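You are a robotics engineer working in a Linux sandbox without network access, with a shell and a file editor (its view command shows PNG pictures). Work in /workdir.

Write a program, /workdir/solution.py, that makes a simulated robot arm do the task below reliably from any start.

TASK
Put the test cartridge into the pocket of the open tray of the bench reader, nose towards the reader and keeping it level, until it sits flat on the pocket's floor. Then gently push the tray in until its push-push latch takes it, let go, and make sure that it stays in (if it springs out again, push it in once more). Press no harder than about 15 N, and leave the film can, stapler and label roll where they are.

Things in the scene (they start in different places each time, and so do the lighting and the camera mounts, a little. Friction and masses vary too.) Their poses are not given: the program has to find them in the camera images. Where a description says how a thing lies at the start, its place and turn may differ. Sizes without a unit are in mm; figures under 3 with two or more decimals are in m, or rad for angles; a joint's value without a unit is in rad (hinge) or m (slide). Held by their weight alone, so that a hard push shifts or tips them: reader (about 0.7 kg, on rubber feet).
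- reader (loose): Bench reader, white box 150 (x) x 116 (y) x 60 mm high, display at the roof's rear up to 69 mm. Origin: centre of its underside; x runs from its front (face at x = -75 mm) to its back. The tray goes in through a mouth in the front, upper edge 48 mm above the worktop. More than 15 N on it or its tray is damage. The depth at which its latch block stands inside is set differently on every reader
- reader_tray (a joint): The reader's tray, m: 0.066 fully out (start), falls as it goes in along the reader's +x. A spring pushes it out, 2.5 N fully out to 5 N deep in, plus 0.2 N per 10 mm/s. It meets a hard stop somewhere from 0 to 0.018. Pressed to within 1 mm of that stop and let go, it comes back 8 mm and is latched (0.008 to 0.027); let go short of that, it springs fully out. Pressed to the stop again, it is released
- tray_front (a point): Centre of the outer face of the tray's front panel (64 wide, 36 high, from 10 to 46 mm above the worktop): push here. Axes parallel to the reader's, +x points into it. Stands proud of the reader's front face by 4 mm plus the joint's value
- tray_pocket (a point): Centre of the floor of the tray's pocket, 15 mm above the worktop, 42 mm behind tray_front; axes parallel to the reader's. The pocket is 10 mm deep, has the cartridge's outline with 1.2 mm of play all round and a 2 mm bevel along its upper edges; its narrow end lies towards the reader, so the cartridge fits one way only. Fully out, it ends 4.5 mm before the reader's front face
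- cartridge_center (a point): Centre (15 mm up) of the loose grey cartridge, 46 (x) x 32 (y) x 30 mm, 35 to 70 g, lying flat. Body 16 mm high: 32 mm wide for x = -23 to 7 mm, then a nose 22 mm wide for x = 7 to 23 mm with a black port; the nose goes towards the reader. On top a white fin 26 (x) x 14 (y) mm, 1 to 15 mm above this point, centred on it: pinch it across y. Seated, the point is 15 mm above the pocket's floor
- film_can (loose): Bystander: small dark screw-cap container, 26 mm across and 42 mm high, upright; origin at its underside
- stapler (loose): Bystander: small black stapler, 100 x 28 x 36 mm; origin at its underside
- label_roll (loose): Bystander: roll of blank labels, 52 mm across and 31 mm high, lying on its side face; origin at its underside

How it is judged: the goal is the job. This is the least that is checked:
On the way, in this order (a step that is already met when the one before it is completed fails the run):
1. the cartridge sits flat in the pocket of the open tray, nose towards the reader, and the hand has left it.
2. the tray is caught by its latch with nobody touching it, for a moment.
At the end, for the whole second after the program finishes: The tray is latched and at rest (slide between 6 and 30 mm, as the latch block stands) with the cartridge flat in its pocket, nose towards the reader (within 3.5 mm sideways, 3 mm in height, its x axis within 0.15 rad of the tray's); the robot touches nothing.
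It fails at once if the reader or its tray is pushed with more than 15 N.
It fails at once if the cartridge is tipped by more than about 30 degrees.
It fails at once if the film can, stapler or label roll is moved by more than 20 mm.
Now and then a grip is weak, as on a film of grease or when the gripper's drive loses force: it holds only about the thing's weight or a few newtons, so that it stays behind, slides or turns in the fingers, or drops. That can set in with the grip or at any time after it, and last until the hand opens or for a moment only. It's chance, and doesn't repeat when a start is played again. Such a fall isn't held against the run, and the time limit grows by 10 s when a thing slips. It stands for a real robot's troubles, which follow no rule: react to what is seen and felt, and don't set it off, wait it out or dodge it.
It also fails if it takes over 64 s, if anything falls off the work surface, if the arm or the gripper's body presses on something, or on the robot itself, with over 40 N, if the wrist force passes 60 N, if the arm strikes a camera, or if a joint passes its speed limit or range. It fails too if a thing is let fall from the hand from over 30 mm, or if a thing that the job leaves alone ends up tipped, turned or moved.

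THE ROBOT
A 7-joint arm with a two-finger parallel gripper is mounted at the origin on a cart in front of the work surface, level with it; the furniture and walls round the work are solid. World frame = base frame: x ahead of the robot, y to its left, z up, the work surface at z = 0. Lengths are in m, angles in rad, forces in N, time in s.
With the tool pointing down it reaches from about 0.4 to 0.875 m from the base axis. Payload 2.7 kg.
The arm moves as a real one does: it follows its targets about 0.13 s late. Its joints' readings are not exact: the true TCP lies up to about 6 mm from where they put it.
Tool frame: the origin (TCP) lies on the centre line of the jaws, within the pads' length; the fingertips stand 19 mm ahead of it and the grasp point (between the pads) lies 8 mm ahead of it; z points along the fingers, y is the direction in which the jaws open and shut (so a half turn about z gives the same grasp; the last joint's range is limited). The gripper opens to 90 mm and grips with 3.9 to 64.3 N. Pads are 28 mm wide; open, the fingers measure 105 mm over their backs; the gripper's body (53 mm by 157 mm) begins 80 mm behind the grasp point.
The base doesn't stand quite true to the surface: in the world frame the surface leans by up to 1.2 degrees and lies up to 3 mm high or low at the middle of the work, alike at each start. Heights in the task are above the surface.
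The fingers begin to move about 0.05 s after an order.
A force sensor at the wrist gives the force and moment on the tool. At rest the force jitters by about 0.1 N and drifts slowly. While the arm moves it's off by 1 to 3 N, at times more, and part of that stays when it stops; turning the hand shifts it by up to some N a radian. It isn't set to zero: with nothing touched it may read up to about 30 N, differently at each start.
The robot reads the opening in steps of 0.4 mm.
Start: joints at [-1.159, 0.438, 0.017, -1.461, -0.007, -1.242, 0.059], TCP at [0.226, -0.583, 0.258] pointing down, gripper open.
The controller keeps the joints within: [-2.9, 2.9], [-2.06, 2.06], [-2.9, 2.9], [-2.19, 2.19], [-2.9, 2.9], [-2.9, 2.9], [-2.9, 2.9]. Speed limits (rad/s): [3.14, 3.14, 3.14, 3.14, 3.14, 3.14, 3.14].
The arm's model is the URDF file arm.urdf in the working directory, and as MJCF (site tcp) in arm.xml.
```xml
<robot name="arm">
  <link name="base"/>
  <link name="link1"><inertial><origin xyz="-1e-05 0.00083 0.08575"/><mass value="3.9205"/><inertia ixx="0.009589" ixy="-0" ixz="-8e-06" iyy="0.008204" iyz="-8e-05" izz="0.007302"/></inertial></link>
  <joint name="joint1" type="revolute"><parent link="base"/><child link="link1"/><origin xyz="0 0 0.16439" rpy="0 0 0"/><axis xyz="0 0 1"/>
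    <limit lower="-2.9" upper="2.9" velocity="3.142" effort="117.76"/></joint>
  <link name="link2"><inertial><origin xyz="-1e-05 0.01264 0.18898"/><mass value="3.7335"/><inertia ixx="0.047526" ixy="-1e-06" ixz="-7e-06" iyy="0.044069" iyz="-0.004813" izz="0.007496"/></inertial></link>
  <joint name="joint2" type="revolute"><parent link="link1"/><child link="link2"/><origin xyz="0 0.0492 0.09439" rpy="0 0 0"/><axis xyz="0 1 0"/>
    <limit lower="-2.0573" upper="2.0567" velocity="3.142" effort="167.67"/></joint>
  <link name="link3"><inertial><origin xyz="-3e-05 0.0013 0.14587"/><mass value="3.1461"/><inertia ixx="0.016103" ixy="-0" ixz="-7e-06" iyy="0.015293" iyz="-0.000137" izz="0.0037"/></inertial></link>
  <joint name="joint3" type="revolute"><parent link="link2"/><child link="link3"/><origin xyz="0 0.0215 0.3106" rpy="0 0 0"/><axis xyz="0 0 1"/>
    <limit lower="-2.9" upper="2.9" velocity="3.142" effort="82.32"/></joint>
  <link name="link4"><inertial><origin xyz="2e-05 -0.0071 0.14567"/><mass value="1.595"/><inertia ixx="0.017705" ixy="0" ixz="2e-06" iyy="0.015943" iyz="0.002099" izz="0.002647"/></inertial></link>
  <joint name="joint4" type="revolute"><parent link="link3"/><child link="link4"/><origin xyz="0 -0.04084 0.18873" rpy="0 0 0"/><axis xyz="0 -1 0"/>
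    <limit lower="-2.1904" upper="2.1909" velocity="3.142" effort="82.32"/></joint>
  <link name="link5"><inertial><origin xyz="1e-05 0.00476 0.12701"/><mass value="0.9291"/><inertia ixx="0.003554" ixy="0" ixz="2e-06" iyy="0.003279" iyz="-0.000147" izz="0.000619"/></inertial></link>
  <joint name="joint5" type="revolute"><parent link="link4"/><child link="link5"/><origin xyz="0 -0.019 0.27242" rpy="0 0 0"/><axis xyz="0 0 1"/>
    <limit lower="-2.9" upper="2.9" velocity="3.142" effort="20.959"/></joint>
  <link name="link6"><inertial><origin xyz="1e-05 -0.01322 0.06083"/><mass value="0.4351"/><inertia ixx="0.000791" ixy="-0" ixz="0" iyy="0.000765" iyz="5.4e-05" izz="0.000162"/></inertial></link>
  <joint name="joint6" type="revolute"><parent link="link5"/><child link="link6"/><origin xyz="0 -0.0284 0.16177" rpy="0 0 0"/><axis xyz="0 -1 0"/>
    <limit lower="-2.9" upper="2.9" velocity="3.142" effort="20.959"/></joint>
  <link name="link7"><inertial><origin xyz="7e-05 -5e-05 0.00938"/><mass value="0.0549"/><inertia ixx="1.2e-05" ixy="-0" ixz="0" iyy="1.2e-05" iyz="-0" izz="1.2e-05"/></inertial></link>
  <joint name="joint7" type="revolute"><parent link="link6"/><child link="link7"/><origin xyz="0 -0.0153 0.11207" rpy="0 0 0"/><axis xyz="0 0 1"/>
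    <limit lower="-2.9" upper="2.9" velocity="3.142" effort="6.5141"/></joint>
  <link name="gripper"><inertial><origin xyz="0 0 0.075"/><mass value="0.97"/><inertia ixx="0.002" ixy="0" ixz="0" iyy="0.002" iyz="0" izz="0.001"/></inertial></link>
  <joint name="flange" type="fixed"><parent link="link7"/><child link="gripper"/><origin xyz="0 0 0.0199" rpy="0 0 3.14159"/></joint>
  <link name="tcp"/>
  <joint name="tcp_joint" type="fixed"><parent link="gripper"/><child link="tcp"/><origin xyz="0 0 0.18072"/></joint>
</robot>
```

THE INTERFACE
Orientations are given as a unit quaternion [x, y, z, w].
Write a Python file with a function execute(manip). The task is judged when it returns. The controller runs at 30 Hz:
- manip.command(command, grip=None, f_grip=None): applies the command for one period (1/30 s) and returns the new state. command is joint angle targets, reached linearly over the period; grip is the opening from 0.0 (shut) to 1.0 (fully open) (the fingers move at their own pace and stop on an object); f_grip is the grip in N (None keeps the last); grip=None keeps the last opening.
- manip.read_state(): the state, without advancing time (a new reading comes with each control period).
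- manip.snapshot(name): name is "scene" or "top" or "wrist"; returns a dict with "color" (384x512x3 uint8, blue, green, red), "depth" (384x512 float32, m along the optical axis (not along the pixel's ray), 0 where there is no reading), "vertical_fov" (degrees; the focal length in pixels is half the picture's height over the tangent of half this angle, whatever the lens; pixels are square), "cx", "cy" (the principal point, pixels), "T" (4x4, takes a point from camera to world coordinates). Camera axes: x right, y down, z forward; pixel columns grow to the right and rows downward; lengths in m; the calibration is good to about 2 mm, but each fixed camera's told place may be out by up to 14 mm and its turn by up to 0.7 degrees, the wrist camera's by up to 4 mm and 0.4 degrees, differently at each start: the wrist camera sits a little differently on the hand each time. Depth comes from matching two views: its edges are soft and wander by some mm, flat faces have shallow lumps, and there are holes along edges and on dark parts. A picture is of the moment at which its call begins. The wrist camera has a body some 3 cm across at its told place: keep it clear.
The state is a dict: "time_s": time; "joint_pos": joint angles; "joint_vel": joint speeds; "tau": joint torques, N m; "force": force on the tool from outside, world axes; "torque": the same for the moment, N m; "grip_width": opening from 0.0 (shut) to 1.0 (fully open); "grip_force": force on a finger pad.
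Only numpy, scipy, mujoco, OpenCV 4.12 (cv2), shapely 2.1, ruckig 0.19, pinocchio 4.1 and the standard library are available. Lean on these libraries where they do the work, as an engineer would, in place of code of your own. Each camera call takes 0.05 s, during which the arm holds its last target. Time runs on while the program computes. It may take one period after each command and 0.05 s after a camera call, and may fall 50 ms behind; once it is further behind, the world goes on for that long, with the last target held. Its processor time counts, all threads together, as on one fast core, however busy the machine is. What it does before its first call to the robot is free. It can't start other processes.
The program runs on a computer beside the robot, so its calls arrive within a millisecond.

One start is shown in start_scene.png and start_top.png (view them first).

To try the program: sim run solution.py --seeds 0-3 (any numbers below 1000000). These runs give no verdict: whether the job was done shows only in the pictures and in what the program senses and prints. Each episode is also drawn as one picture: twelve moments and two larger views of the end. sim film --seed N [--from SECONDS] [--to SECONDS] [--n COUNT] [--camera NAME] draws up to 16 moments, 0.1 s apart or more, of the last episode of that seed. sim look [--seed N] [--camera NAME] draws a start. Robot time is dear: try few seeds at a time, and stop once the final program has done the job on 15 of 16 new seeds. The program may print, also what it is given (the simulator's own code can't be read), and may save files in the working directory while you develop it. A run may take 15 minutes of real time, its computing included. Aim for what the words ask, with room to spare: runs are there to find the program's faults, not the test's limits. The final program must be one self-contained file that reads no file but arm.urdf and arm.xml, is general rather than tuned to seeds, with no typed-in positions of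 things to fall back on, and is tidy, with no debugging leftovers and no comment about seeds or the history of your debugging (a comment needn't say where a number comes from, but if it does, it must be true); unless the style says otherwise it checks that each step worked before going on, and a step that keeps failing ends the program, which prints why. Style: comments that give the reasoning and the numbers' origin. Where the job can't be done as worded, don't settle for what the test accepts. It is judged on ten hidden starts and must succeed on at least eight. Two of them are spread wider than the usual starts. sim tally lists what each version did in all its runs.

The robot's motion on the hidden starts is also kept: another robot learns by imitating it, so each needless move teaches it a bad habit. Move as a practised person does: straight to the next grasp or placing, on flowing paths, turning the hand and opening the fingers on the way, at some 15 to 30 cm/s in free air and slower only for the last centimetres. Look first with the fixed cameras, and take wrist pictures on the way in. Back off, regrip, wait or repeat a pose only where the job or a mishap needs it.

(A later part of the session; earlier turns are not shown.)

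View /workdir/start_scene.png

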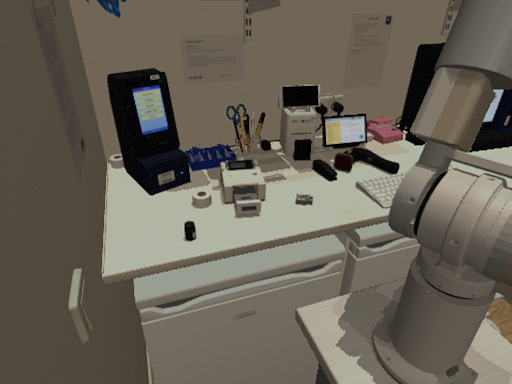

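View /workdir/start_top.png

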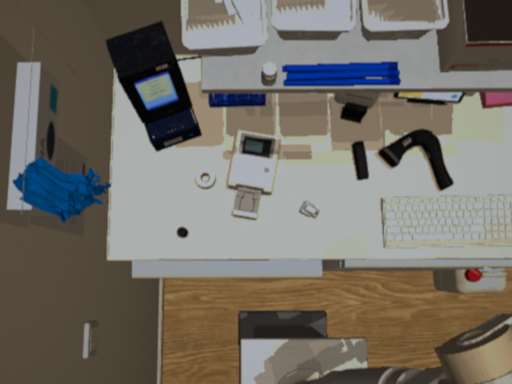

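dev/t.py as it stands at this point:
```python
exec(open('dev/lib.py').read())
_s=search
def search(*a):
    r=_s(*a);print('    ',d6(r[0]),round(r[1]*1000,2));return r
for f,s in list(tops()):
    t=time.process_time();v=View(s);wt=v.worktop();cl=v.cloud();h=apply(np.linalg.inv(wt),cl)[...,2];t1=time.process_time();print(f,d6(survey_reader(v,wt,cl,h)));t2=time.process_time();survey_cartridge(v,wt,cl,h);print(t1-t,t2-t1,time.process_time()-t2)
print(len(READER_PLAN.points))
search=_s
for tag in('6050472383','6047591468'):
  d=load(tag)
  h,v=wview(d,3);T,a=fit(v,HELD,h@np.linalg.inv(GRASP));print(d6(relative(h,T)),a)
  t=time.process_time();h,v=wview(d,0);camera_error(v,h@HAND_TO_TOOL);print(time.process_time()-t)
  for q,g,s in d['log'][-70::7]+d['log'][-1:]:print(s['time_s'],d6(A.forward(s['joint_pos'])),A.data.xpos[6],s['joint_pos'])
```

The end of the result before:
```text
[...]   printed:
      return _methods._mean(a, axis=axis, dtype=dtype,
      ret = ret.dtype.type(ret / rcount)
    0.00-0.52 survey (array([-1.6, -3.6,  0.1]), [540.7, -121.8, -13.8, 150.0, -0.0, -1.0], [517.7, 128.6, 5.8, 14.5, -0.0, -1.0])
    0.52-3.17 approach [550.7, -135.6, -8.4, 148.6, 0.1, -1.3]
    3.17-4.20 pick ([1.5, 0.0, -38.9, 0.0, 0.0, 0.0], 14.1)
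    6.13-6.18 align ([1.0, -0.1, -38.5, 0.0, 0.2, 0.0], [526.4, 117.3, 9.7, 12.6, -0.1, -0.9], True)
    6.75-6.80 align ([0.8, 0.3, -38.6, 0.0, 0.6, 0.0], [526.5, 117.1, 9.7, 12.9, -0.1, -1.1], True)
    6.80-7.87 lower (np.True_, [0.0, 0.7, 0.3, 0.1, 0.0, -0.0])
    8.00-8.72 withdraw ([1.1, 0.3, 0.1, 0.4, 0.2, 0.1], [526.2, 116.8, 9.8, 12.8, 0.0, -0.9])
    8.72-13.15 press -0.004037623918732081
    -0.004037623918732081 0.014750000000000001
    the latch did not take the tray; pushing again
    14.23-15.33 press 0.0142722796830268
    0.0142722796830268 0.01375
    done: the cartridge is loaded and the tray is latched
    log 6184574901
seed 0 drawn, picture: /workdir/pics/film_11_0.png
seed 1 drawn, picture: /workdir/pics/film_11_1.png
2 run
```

```bash
cd /workdir; cat > dev/plot.py <<'E'
exec(open('/workdir/dev/lib.py').read())
def panel(t,ys,lo,hi,t0,t1,W=1800,H=260,grid=1):
    im=np.full((H,W,3),255,'u1')
    X=lambda t:((t-t0)/(t1-t0)*W);Y=lambda y:(H-(y-lo)/(hi-lo)*H)
    for g in np.arange(np.ceil(t0*2)/2,t1,.5):cv2.line(im,(int(X(g)),0),(int(X(g)),H),(220,)*3);cv2.putText(im,'%g'%g,(int(X(g)),H-3),0,.35,(0,0,0))
    for g in np.arange(np.ceil(lo/grid)*grid,hi,grid):cv2.line(im,(0,int(Y(g))),(W,int(Y(g))),(220,)*3);cv2.putText(im,'%g'%g,(0,int(Y(g))),0,.35,(0,0,0))
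    for y,c in zip(ys,[(0,0,255),(0,150,0),(255,0,0),(0,0,0)]):cv2.polylines(im,[np.c_[X(t),Y(y)].astype('i4')],False,c,1,cv2.LINE_AA)
    im[-1]=0;return im
ims=[]
t0,t1=float(sys.argv[1]),float(sys.argv[2])
for tag in sys.argv[3:]:
    d=load(tag);P=d['pocket'];t=np.array([s['time_s'] for _,_,s in d['log']])
    F=np.array([s['force'] for _,_,s in d['log']])@P[:3,:3];F-=F[np.searchsorted(t,t0)];F[:,0]*=-1
    p=np.array([relative(P,A.forward(s['joint_pos']))[:3,3] for _,_,s in d['log']])*1000
    pc=np.array([relative(P,A.forward(q))[:3,3] for q,_,s in d['log']])*1000
    v=np.r_[0,np.linalg.norm(np.diff(p,axis=0),axis=1)/np.diff(t)]
    ims+=[panel(t,F.T,-3,10,t0,t1),panel(t,[10-p[:,0],p[:,1],p[:,2],v/4],-10,100,t0,t1,grid=10)]
cv2.imwrite('v.png',np.vstack(ims))
E
python3 dev/plot.py 5 18 6188024498 6184574901; python3 -c "
exec(open('dev/lib.py').read());d=load('6188024498');sheet(d,[3,4,5,6],'v2.png')"
```

View /workdir/v.png

View /workdir/v2.png

View /workdir/pics/film_11_0.png

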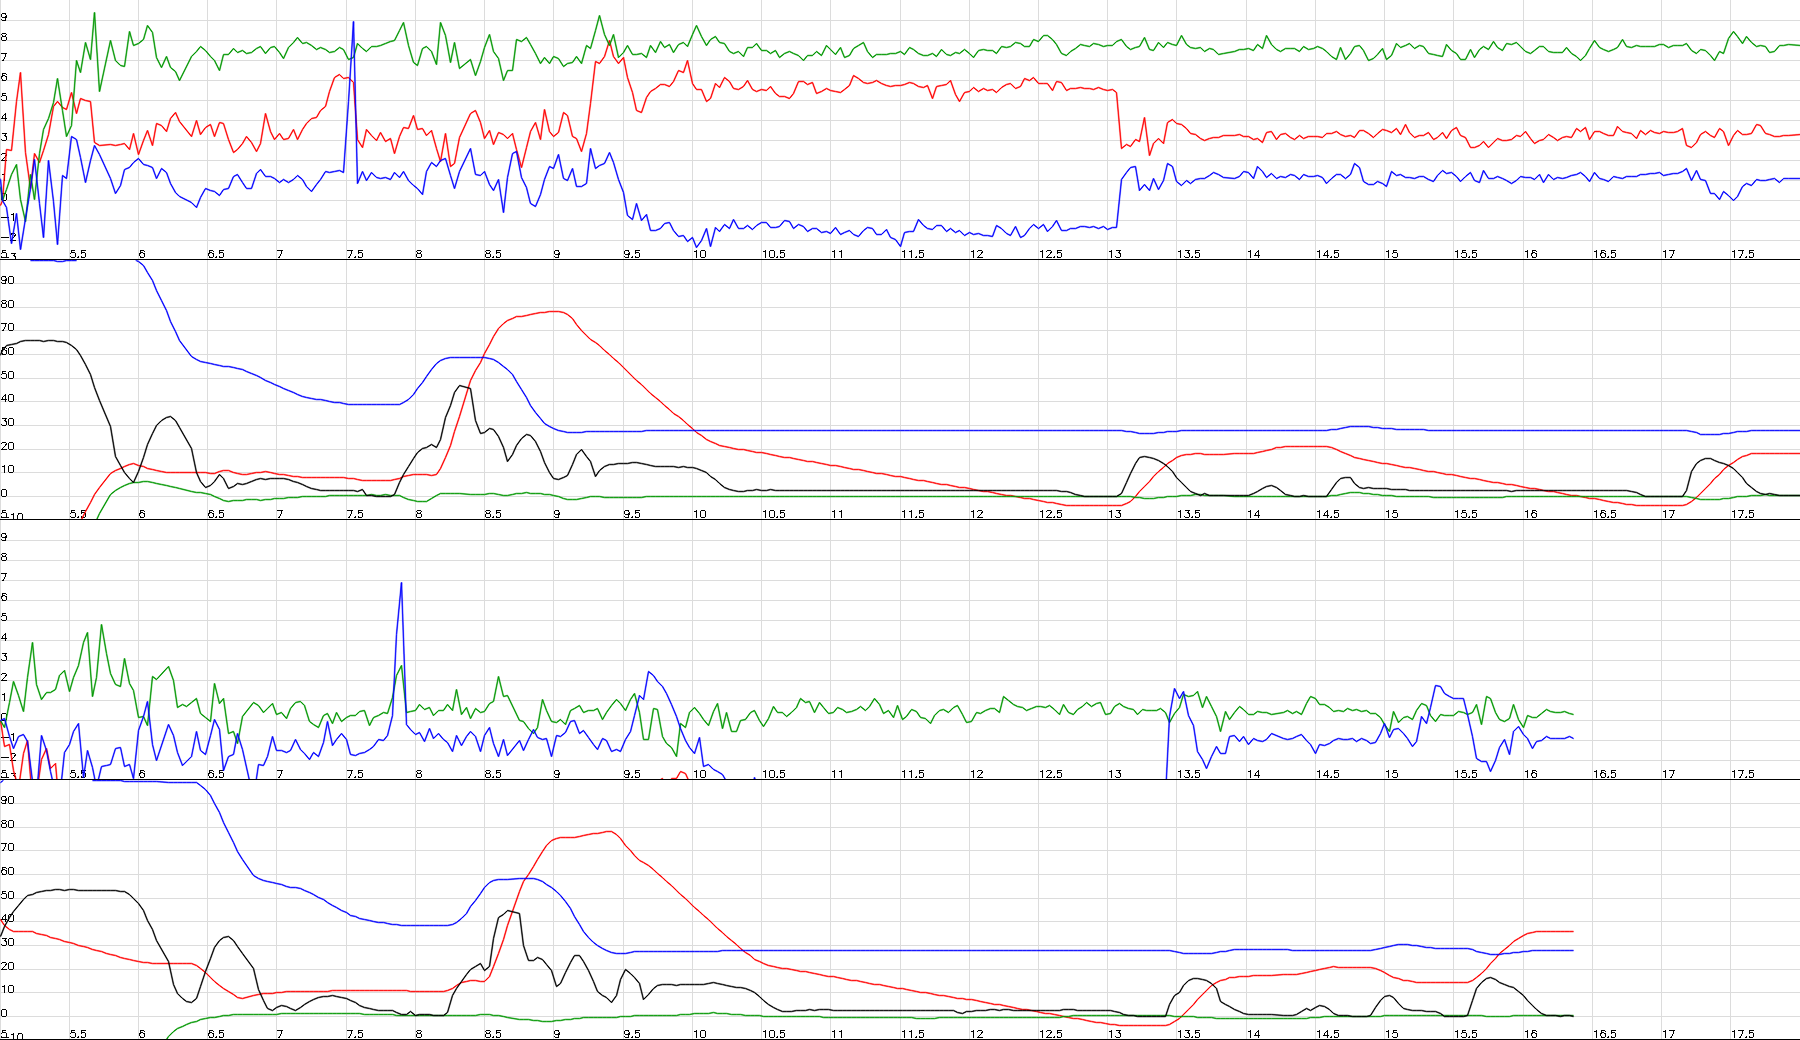

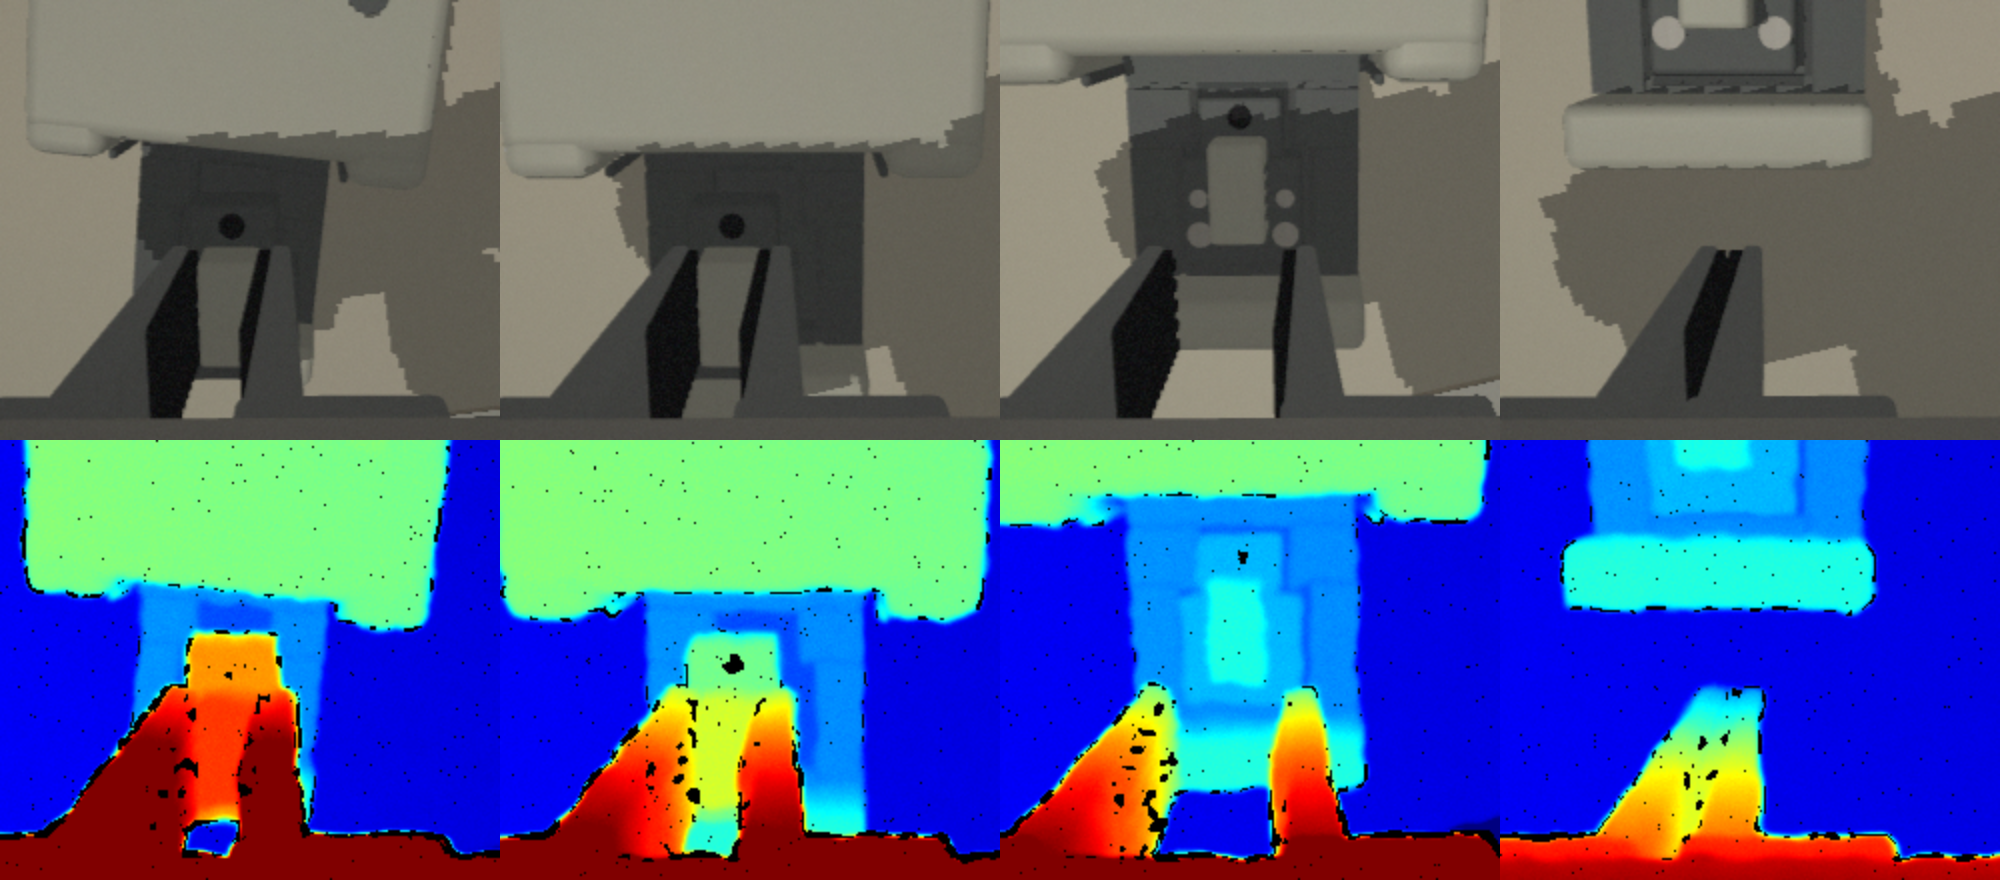

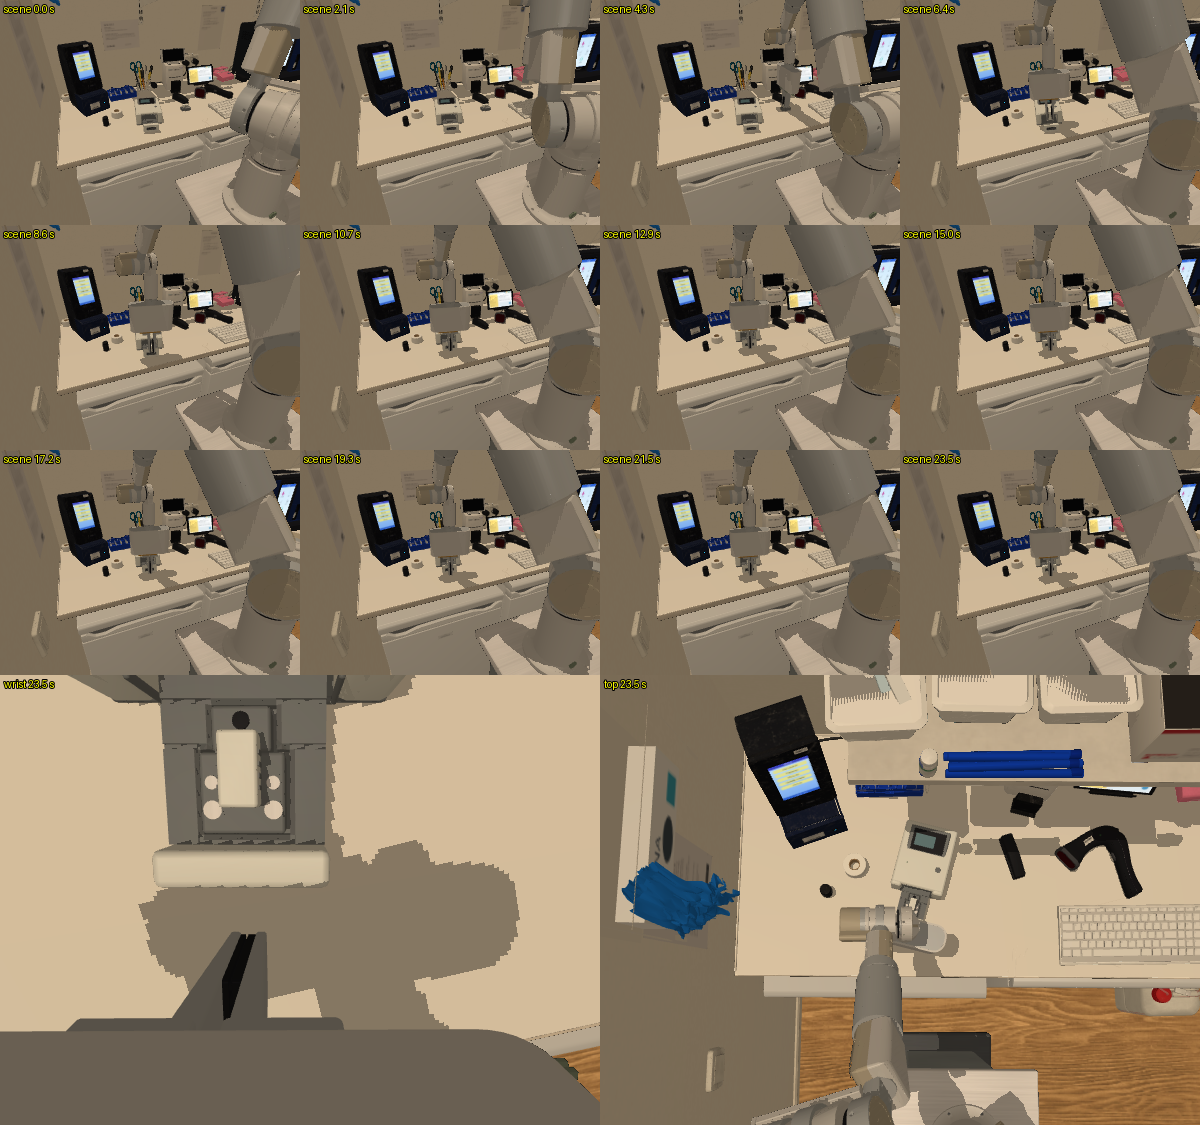

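```bash
cd /workdir; sed -i 's/F.T,-3,10/F.T,-6,10/' dev/plot.py; python3 dev/plot.py 9 16.5 6188024498 6184574901; python3 -c "
exec(open('dev/lib.py').read());d=load('6184574901');sheet(d,[5,6,7],'v2.png')
for tag in ('6188024498','6184574901'):
  d=load(tag);P=d['pocket']
  for q,g,s in d['log']:
    if 8.9<s['time_s']<10.8: print(round(s['time_s'],2),d6(relative(P,A.forward(q)))[:3],d6(relative(P,A.forward(s['joint_pos']))),s['force']@P[:3,:3])
  for i in (6,7):
    h,v=wview(d,i);print(d6(relative(P,v.worktop())),d6(relative(P,fit(v,READER_CASE,P)[0])))
"
```

View /workdir/v.png

View /workdir/v2.png

```text
8.93 [-65.58   0.03  28.  ] [-67.91   0.92  31.03   0.19  -0.04  -0.02] [ -2.37   8.58 -17.8 ]
8.97 [-64.2    0.04  28.  ] [-68.04   0.87  29.7    0.23  -0.     0.03] [ -1.24   8.26 -17.14]
9.0 [-62.61   0.05  28.  ] [-68.17   0.56  28.74   0.25   0.05   0.08] [ -1.     8.61 -17.26]
9.03 [-60.93   0.07  28.  ] [-68.21  -0.06  27.98   0.25   0.13   0.13] [ -1.21   8.53 -16.57]
9.07 [-59.24   0.08  28.  ] [-67.99  -0.87  27.35   0.23   0.18   0.19] [ -2.2    8.16 -17.78]
9.1 [-57.56   0.09  28.  ] [-67.05  -1.4   26.95   0.21   0.19   0.21] [ -2.08   8.3  -17.86]
9.13 [-55.87   0.11  28.  ] [-65.28  -1.47  26.83   0.18   0.13   0.18] [ -1.03   8.36 -17.25]
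9.17 [-54.19   0.12  28.  ] [-62.91  -1.17  26.9    0.16   0.03   0.13] [ -0.91   8.65 -18.15]
9.2 [-52.51   0.13  28.  ] [-60.32  -0.73  27.1    0.14  -0.08   0.07] [ -0.29   8.26 -18.18]
9.23 [-50.83   0.13  28.  ] [-58.1   -0.4   27.31   0.12  -0.11   0.04] [ -1.18   9.17 -18.03]
9.27 [-49.16   0.14  28.  ] [-56.17  -0.22  27.49   0.09  -0.09   0.03] [ -2.65   9.06 -16.27]
9.3 [-47.48   0.15  28.  ] [-55.06  -0.26  27.49   0.06   0.04   0.04] [ -4.77   9.93 -17.25]
9.33 [-45.81   0.15  28.  ] [-53.63  -0.26  27.49   0.02   0.09   0.04] [ -4.68  10.66 -17.11]
9.37 [-44.14   0.15  28.  ] [-51.92  -0.33  27.5    0.02   0.1    0.05] [ -5.     9.75 -16.99]
9.4 [-42.47   0.16  28.  ] [-50.14  -0.42  27.52   0.02   0.1    0.06] [ -5.82   9.18 -16.44]
9.43 [-40.8    0.16  28.  ] [-48.34  -0.51  27.52   0.02   0.1    0.07] [ -5.04   9.74 -16.94]
9.47 [-39.13   0.16  28.  ] [-46.5   -0.57  27.53   0.03   0.09   0.08] [ -4.67   8.57 -17.79]
9.5 [-37.46   0.16  28.  ] [-44.62  -0.61  27.55   0.03   0.08   0.08] [ -4.99   8.83 -18.45]
9.53 [-35.8    0.15  28.  ] [-42.77  -0.5   27.55  -0.     0.07   0.06] [ -3.95   9.2  -19.61]
9.57 [-34.14   0.15  28.  ] [-40.88  -0.4   27.57  -0.02   0.05   0.05] [ -3.21   8.71 -19.83]
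9.6 [-32.48   0.15  28.  ] [-38.98  -0.33  27.6   -0.02   0.03   0.04] [ -2.32   8.74 -18.99]
9.63 [-30.82   0.14  28.  ] [-37.12  -0.27  27.65  -0.02   0.01   0.03] [ -2.22   8.76 -19.84]
9.67 [-29.16   0.13  28.  ] [-35.34  -0.23  27.69  -0.02   0.01   0.03] [ -2.95   8.57 -19.57]
9.7 [-27.51   0.13  28.  ] [-33.61  -0.18  27.72  -0.02   0.     0.02] [ -3.29   9.19 -20.36]
9.73 [-25.86   0.12  28.  ] [-31.9   -0.15  27.76  -0.03   0.     0.02] [ -3.4    8.84 -20.33]
9.77 [-24.2    0.11  28.  ] [-30.22  -0.13  27.79  -0.02   0.     0.02] [ -3.59   9.37 -20.26]
9.8 [-22.55   0.1   28.  ] [-28.55  -0.11  27.82  -0.02   0.     0.02] [ -3.63   9.09 -19.98]
9.83 [-20.9    0.09  28.  ] [-26.89  -0.1   27.84  -0.02   0.     0.01] [ -3.53   9.23 -19.94]
9.87 [-19.26   0.07  28.  ] [-25.23  -0.08  27.87  -0.02   0.     0.01] [ -3.74   8.84 -20.37]
9.9 [-17.62   0.06  28.  ] [-23.58  -0.07  27.88  -0.02   0.     0.01] [ -4.33   9.22 -20.65]
9.93 [-16.04   0.04  28.  ] [-21.92  -0.06  27.91  -0.02   0.     0.01] [ -4.21   9.34 -20.59]
9.97 [-14.64   0.03  28.  ] [-20.28  -0.05  27.91  -0.01   0.     0.01] [ -4.8    9.12 -20.93]
10.0 [-13.45   0.02  28.  ] [-18.64  -0.03  27.93  -0.01  -0.     0.01] [ -3.68   9.74 -20.69]
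10.03 [-12.43   0.01  28.  ] [-17.06  -0.02  27.95  -0.01  -0.01   0.  ] [ -3.39  10.18 -21.19]
10.07 [-11.64   0.01  28.  ] [-15.58  -0.01  27.96  -0.01  -0.01   0.  ] [ -3.38   9.66 -20.86]
10.1 [-11.1   0.   28. ] [-14.26   0.    27.96  -0.02  -0.02   0.  ] [ -2.79   9.18 -20.28]
10.13 [-10.71   0.    28.  ] [-13.13  -0.    27.97  -0.02  -0.02   0.  ] [ -2.94   9.46 -21.17]
10.17 [-10.37   0.01  28.  ] [-12.2    0.    27.98  -0.02  -0.02  -0.  ] [ -3.68   9.65 -20.22]
10.2 [-10.04   0.01  28.  ] [-11.51  -0.01  27.97  -0.02  -0.02   0.  ] [ -3.45   9.36 -20.41]
10.23 [-9.7   0.01 28.  ] [-10.98  -0.02  27.97  -0.02  -0.01   0.  ] [ -3.97   9.27 -20.06]
10.27 [-9.37  0.01 28.  ] [-10.6   -0.04  27.97  -0.02  -0.01   0.  ] [ -3.78   8.89 -20.27]
10.3 [-9.03  0.01 28.  ] [-10.29  -0.05  27.97  -0.01   0.     0.  ] [ -3.44   8.78 -19.78]
10.33 [-8.7   0.01 28.  ] [-10.01  -0.05  27.97  -0.01   0.01   0.  ] [ -3.39   8.91 -20.25]
10.37 [-8.36  0.01 28.  ] [-9.72 -0.06 27.97 -0.    0.02  0.  ] [ -3.51   8.61 -20.27]
10.4 [-8.03  0.01 28.  ] [-9.4  -0.05 27.98 -0.    0.02  0.  ] [ -3.83   9.07 -20.1 ]
10.43 [-7.69  0.01 28.  ] [-9.06 -0.04 27.97  0.    0.01  0.  ] [ -3.35   9.1  -20.3 ]
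10.47 [-7.36  0.01 28.  ] [-8.71 -0.02 27.99  0.    0.01  0.  ] [ -3.28   9.31 -20.11]
10.5 [-7.03  0.02 28.  ] [-8.35  0.   28.    0.01  0.01  0.  ] [ -3.35   8.94 -19.98]
10.53 [-6.69  0.02 28.  ] [-8.01  0.02 28.    0.01  0.01  0.  ] [ -3.29   8.94 -19.96]
10.57 [-6.36  0.02 28.  ] [-7.65  0.04 28.01  0.01  0.   -0.  ] [ -3.52   8.77 -20.2 ]
10.6 [-6.02  0.02 28.  ] [-7.3   0.04 28.01  0.01  0.   -0.  ] [ -3.18   8.92 -20.23]
10.63 [-5.69  0.02 28.  ] [-6.96  0.05 28.01  0.01  0.   -0.  ] [ -3.     8.61 -20.18]
10.67 [-5.35  0.02 28.  ] [-6.61  0.06 28.01  0.01  0.   -0.  ] [ -3.04   8.81 -19.88]
10.7 [-5.02  0.02 28.  ] [-6.26  0.05 28.01  0.01  0.   -0.  ] [ -2.93   8.89 -19.89]
10.73 [-4.68  0.02 28.  ] [-5.93  0.05 28.01  0.01  0.   -0.  ] [ -3.17   8.77 -20.28]
10.77 [-4.35  0.02 28.  ] [-5.58  0.05 28.01  0.   -0.   -0.  ] [ -3.76   8.71 -20.04]
[-393.14 -235.86  -13.03   13.9     0.14    0.03] [ 0. -0.  0.  0. -0. -0.]
[-393.14 -235.86  -12.96   13.9     0.15    0.02] [ 0. -0.  0.  0. -0. -0.]
8.92 [-67.56   0.03  50.22] [-59.71  -2.07  57.19  -0.12  -0.22  -0.09] [-0.52 -5.77 -4.39]
8.95 [-67.86   0.02  46.86] [-62.4   -2.13  56.    -0.12  -0.21  -0.08] [-0.01 -6.3  -4.38]
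8.98 [-67.92   0.02  43.25] [-64.38  -2.06  54.36  -0.12  -0.21  -0.07] [ 0.24 -6.85 -5.27]
9.02 [-67.94   0.01  39.62] [-65.38  -1.89  53.04  -0.11  -0.32  -0.07] [ 0.32 -6.91 -4.22]
9.05 [-67.96   0.01  36.18] [-65.7   -1.64  51.24  -0.09  -0.44  -0.07] [ 1.46 -6.78 -4.27]
9.08 [-67.97   0.01  33.17] [-65.7   -1.39  48.76  -0.08  -0.53  -0.06] [ 0.91 -6.99 -4.05]
9.12 [-67.98   0.    30.8 ] [-65.71  -1.15  45.7   -0.06  -0.55  -0.05] [ 0.77 -6.3  -3.5 ]
9.15 [-67.96   0.    29.24] [-65.87  -0.96  42.3   -0.05  -0.51  -0.04] [ 1.14 -6.19 -3.43]
9.18 [-67.78   0.    28.41] [-66.2   -0.78  38.91  -0.05  -0.42  -0.03] [ 1.3  -6.08 -4.09]
9.22 [-67.35   0.    28.07] [-66.64  -0.65  35.82  -0.04  -0.32  -0.02] [ 1.58 -6.39 -3.94]
9.25 [-66.59   0.    28.  ] [-67.06  -0.54  33.26  -0.03  -0.21  -0.01] [ 1.74 -6.29 -4.29]
9.28 [-65.5   0.   28. ] [-67.3   -0.45  31.34  -0.02  -0.12  -0.  ] [ 1.32 -6.33 -4.63]
9.32 [-64.12   0.    28.  ] [-67.41  -0.36  29.94  -0.01  -0.04   0.  ] [ 1.49 -6.23 -4.93]
9.35 [-62.54   0.    28.  ] [-67.78  -0.34  28.82  -0.01   0.07   0.01] [ 0.83 -6.75 -4.33]
9.38 [-60.88   0.    28.  ] [-68.24  -0.34  27.86  -0.01   0.19   0.02] [ 0.19 -6.4  -4.44]
9.42 [-59.21   0.    28.  ] [-68.23  -0.34  27.09  -0.01   0.26   0.02] [ 0.13 -6.06 -5.02]
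9.45 [-57.54   0.    28.  ] [-67.12  -0.29  26.71  -0.01   0.24   0.02] [-0.05 -5.74 -4.9 ]
9.48 [-55.88   0.    28.  ] [-65.04  -0.18  26.65  -0.     0.15   0.01] [ 0.45 -5.94 -5.02]
9.52 [-54.21   0.    28.  ] [-62.4   -0.03  26.8   -0.     0.01   0.01] [ 0.77 -6.28 -4.42]
9.55 [-52.54   0.    28.  ] [-60.03   0.1   27.05   0.    -0.05   0.  ] [ 1.6  -5.75 -3.98]
9.58 [-50.88   0.    28.  ] [-57.88   0.24  27.29   0.    -0.08  -0.  ] [ 1.21 -5.45 -3.22]
9.62 [-49.21   0.    28.  ] [-56.02   0.36  27.46   0.    -0.06  -0.01] [-2.84 -6.42 -2.22]
9.65 [-47.54   0.    28.  ] [-55.08   0.39  27.42   0.     0.08  -0.  ] [-2.45 -7.77 -2.42]
9.68 [-45.88   0.    28.  ] [-53.86   0.42  27.37   0.     0.15  -0.  ] [-2.64 -7.74 -0.98]
9.72 [-44.21   0.    28.  ] [-52.28   0.35  27.39  -0.02   0.16   0.  ] [-2.93 -6.22 -1.19]
9.75 [-42.54   0.    28.  ] [-50.52   0.39  27.43  -0.02   0.16   0.01] [-3.08 -6.25 -1.49]
9.78 [-40.88   0.    28.  ] [-48.72   0.45  27.46  -0.02   0.15   0.01] [-3.25 -7.63 -1.75]
9.82 [-39.21   0.    28.  ] [-46.95   0.48  27.46  -0.03   0.15   0.01] [-2.46 -7.95 -2.09]
9.85 [-37.54   0.    28.  ] [-45.17   0.51  27.47  -0.03   0.14   0.01] [-3.24 -8.14 -2.66]
9.88 [-35.88   0.    28.  ] [-43.41   0.55  27.48  -0.03   0.14   0.01] [-3.25 -8.63 -3.24]
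9.92 [-34.21   0.    28.  ] [-41.62   0.68  27.49  -0.03   0.13   0.  ] [-3.58 -6.98 -3.86]
9.95 [-32.54   0.    28.  ] [-39.83   0.79  27.5   -0.03   0.12   0.  ] [-3.46 -7.15 -4.46]
9.98 [-30.88   0.    28.  ] [-38.05   0.91  27.51   0.     0.11  -0.  ] [-3.01 -6.42 -4.78]
10.02 [-29.21   0.    28.  ] [-36.27   1.03  27.51   0.01   0.1   -0.01] [-2.98 -6.18 -5.09]
10.05 [-27.54   0.    28.  ] [-34.48   1.13  27.53   0.03   0.09  -0.01] [-1.85 -6.45 -4.32]
10.08 [-25.88   0.    28.  ] [-32.66   1.24  27.55   0.04   0.07  -0.01] [-1.76 -6.78 -5.76]
10.12 [-24.21   0.    28.  ] [-30.82   1.36  27.56   0.05   0.05  -0.02] [-1.98 -7.05 -5.66]
10.15 [-22.54   0.    28.  ] [-28.93   1.45  27.59   0.06   0.02  -0.02] [-1.87 -6.36 -5.93]
10.18 [-20.88   0.    28.  ] [-27.1    1.36  27.62   0.05   0.01  -0.02] [-1.57 -5.95 -5.98]
10.22 [-19.21   0.    28.  ] [-25.31   1.24  27.66   0.03  -0.01  -0.03] [-1.31 -7.2  -6.15]
10.25 [-17.55   0.    28.  ] [-23.59   1.09  27.7    0.01  -0.01  -0.03] [-1.18 -6.41 -6.52]
10.28 [-15.96   0.    28.  ] [-21.89   0.92  27.74  -0.01  -0.01  -0.03] [-0.82 -7.38 -6.89]
10.32 [-14.56   0.    28.  ] [-20.24   0.76  27.77  -0.03  -0.01  -0.03] [-0.83 -7.38 -7.18]
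10.35 [-13.37   0.    28.  ] [-18.61   0.62  27.8   -0.05  -0.01  -0.03] [-1.14 -6.83 -6.85]
10.38 [-12.36   0.    28.  ] [-17.03   0.48  27.83  -0.06  -0.01  -0.04] [-1.01 -6.76 -7.11]
10.42 [-11.59   0.    28.  ] [-15.57   0.36  27.86  -0.08  -0.02  -0.04] [-1.68 -6.43 -7.44]
10.45 [-11.06   0.    28.  ] [-14.24   0.24  27.88  -0.09  -0.02  -0.04] [-1.31 -6.32 -6.28]
10.48 [-10.69   0.    28.  ] [-13.11   0.16  27.9   -0.11  -0.03  -0.04] [-0.6  -6.82 -7.18]
10.52 [-10.35   0.    28.  ] [-12.22   0.07  27.91  -0.12  -0.03  -0.04] [-1.02 -7.1  -7.48]
10.55 [-10.02   0.    28.  ] [-11.54   0.01  27.92  -0.13  -0.03  -0.05] [-1.32 -6.72 -7.52]
10.58 [-9.69  0.   28.  ] [-11.05  -0.06  27.92  -0.13  -0.02  -0.05] [-1.12 -6.11 -7.35]
10.62 [-9.35  0.   28.  ] [-10.68  -0.09  27.92  -0.14  -0.01  -0.05] [-1.01 -6.4  -7.53]
10.65 [-9.02  0.   28.  ] [-10.39  -0.11  27.93  -0.14  -0.    -0.05] [-1.42 -6.41 -7.39]
10.68 [-8.69  0.   28.  ] [-10.13  -0.14  27.93  -0.14   0.01  -0.05] [-1.82 -6.61 -7.14]
10.72 [-8.35  0.   28.  ] [-9.84 -0.15 27.94 -0.14  0.01 -0.05] [-1.84 -6.42 -7.14]
10.75 [-8.02  0.   28.  ] [-9.52 -0.16 27.96 -0.15  0.01 -0.05] [-1.49 -6.18 -7.48]
10.78 [-7.69  0.   28.  ] [-9.18 -0.16 27.97 -0.15  0.01 -0.05] [-1.44 -5.72 -7.47]
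[-539.05    2.44  -14.14  -12.8     0.01   -0.13] [-0.   -0.31 -0.11  0.08  1.57 -0.43]
[-539.05    2.44  -14.05  -12.8     0.02   -0.1 ] [ 0.  0.  0. -0.  0.  0.]
```

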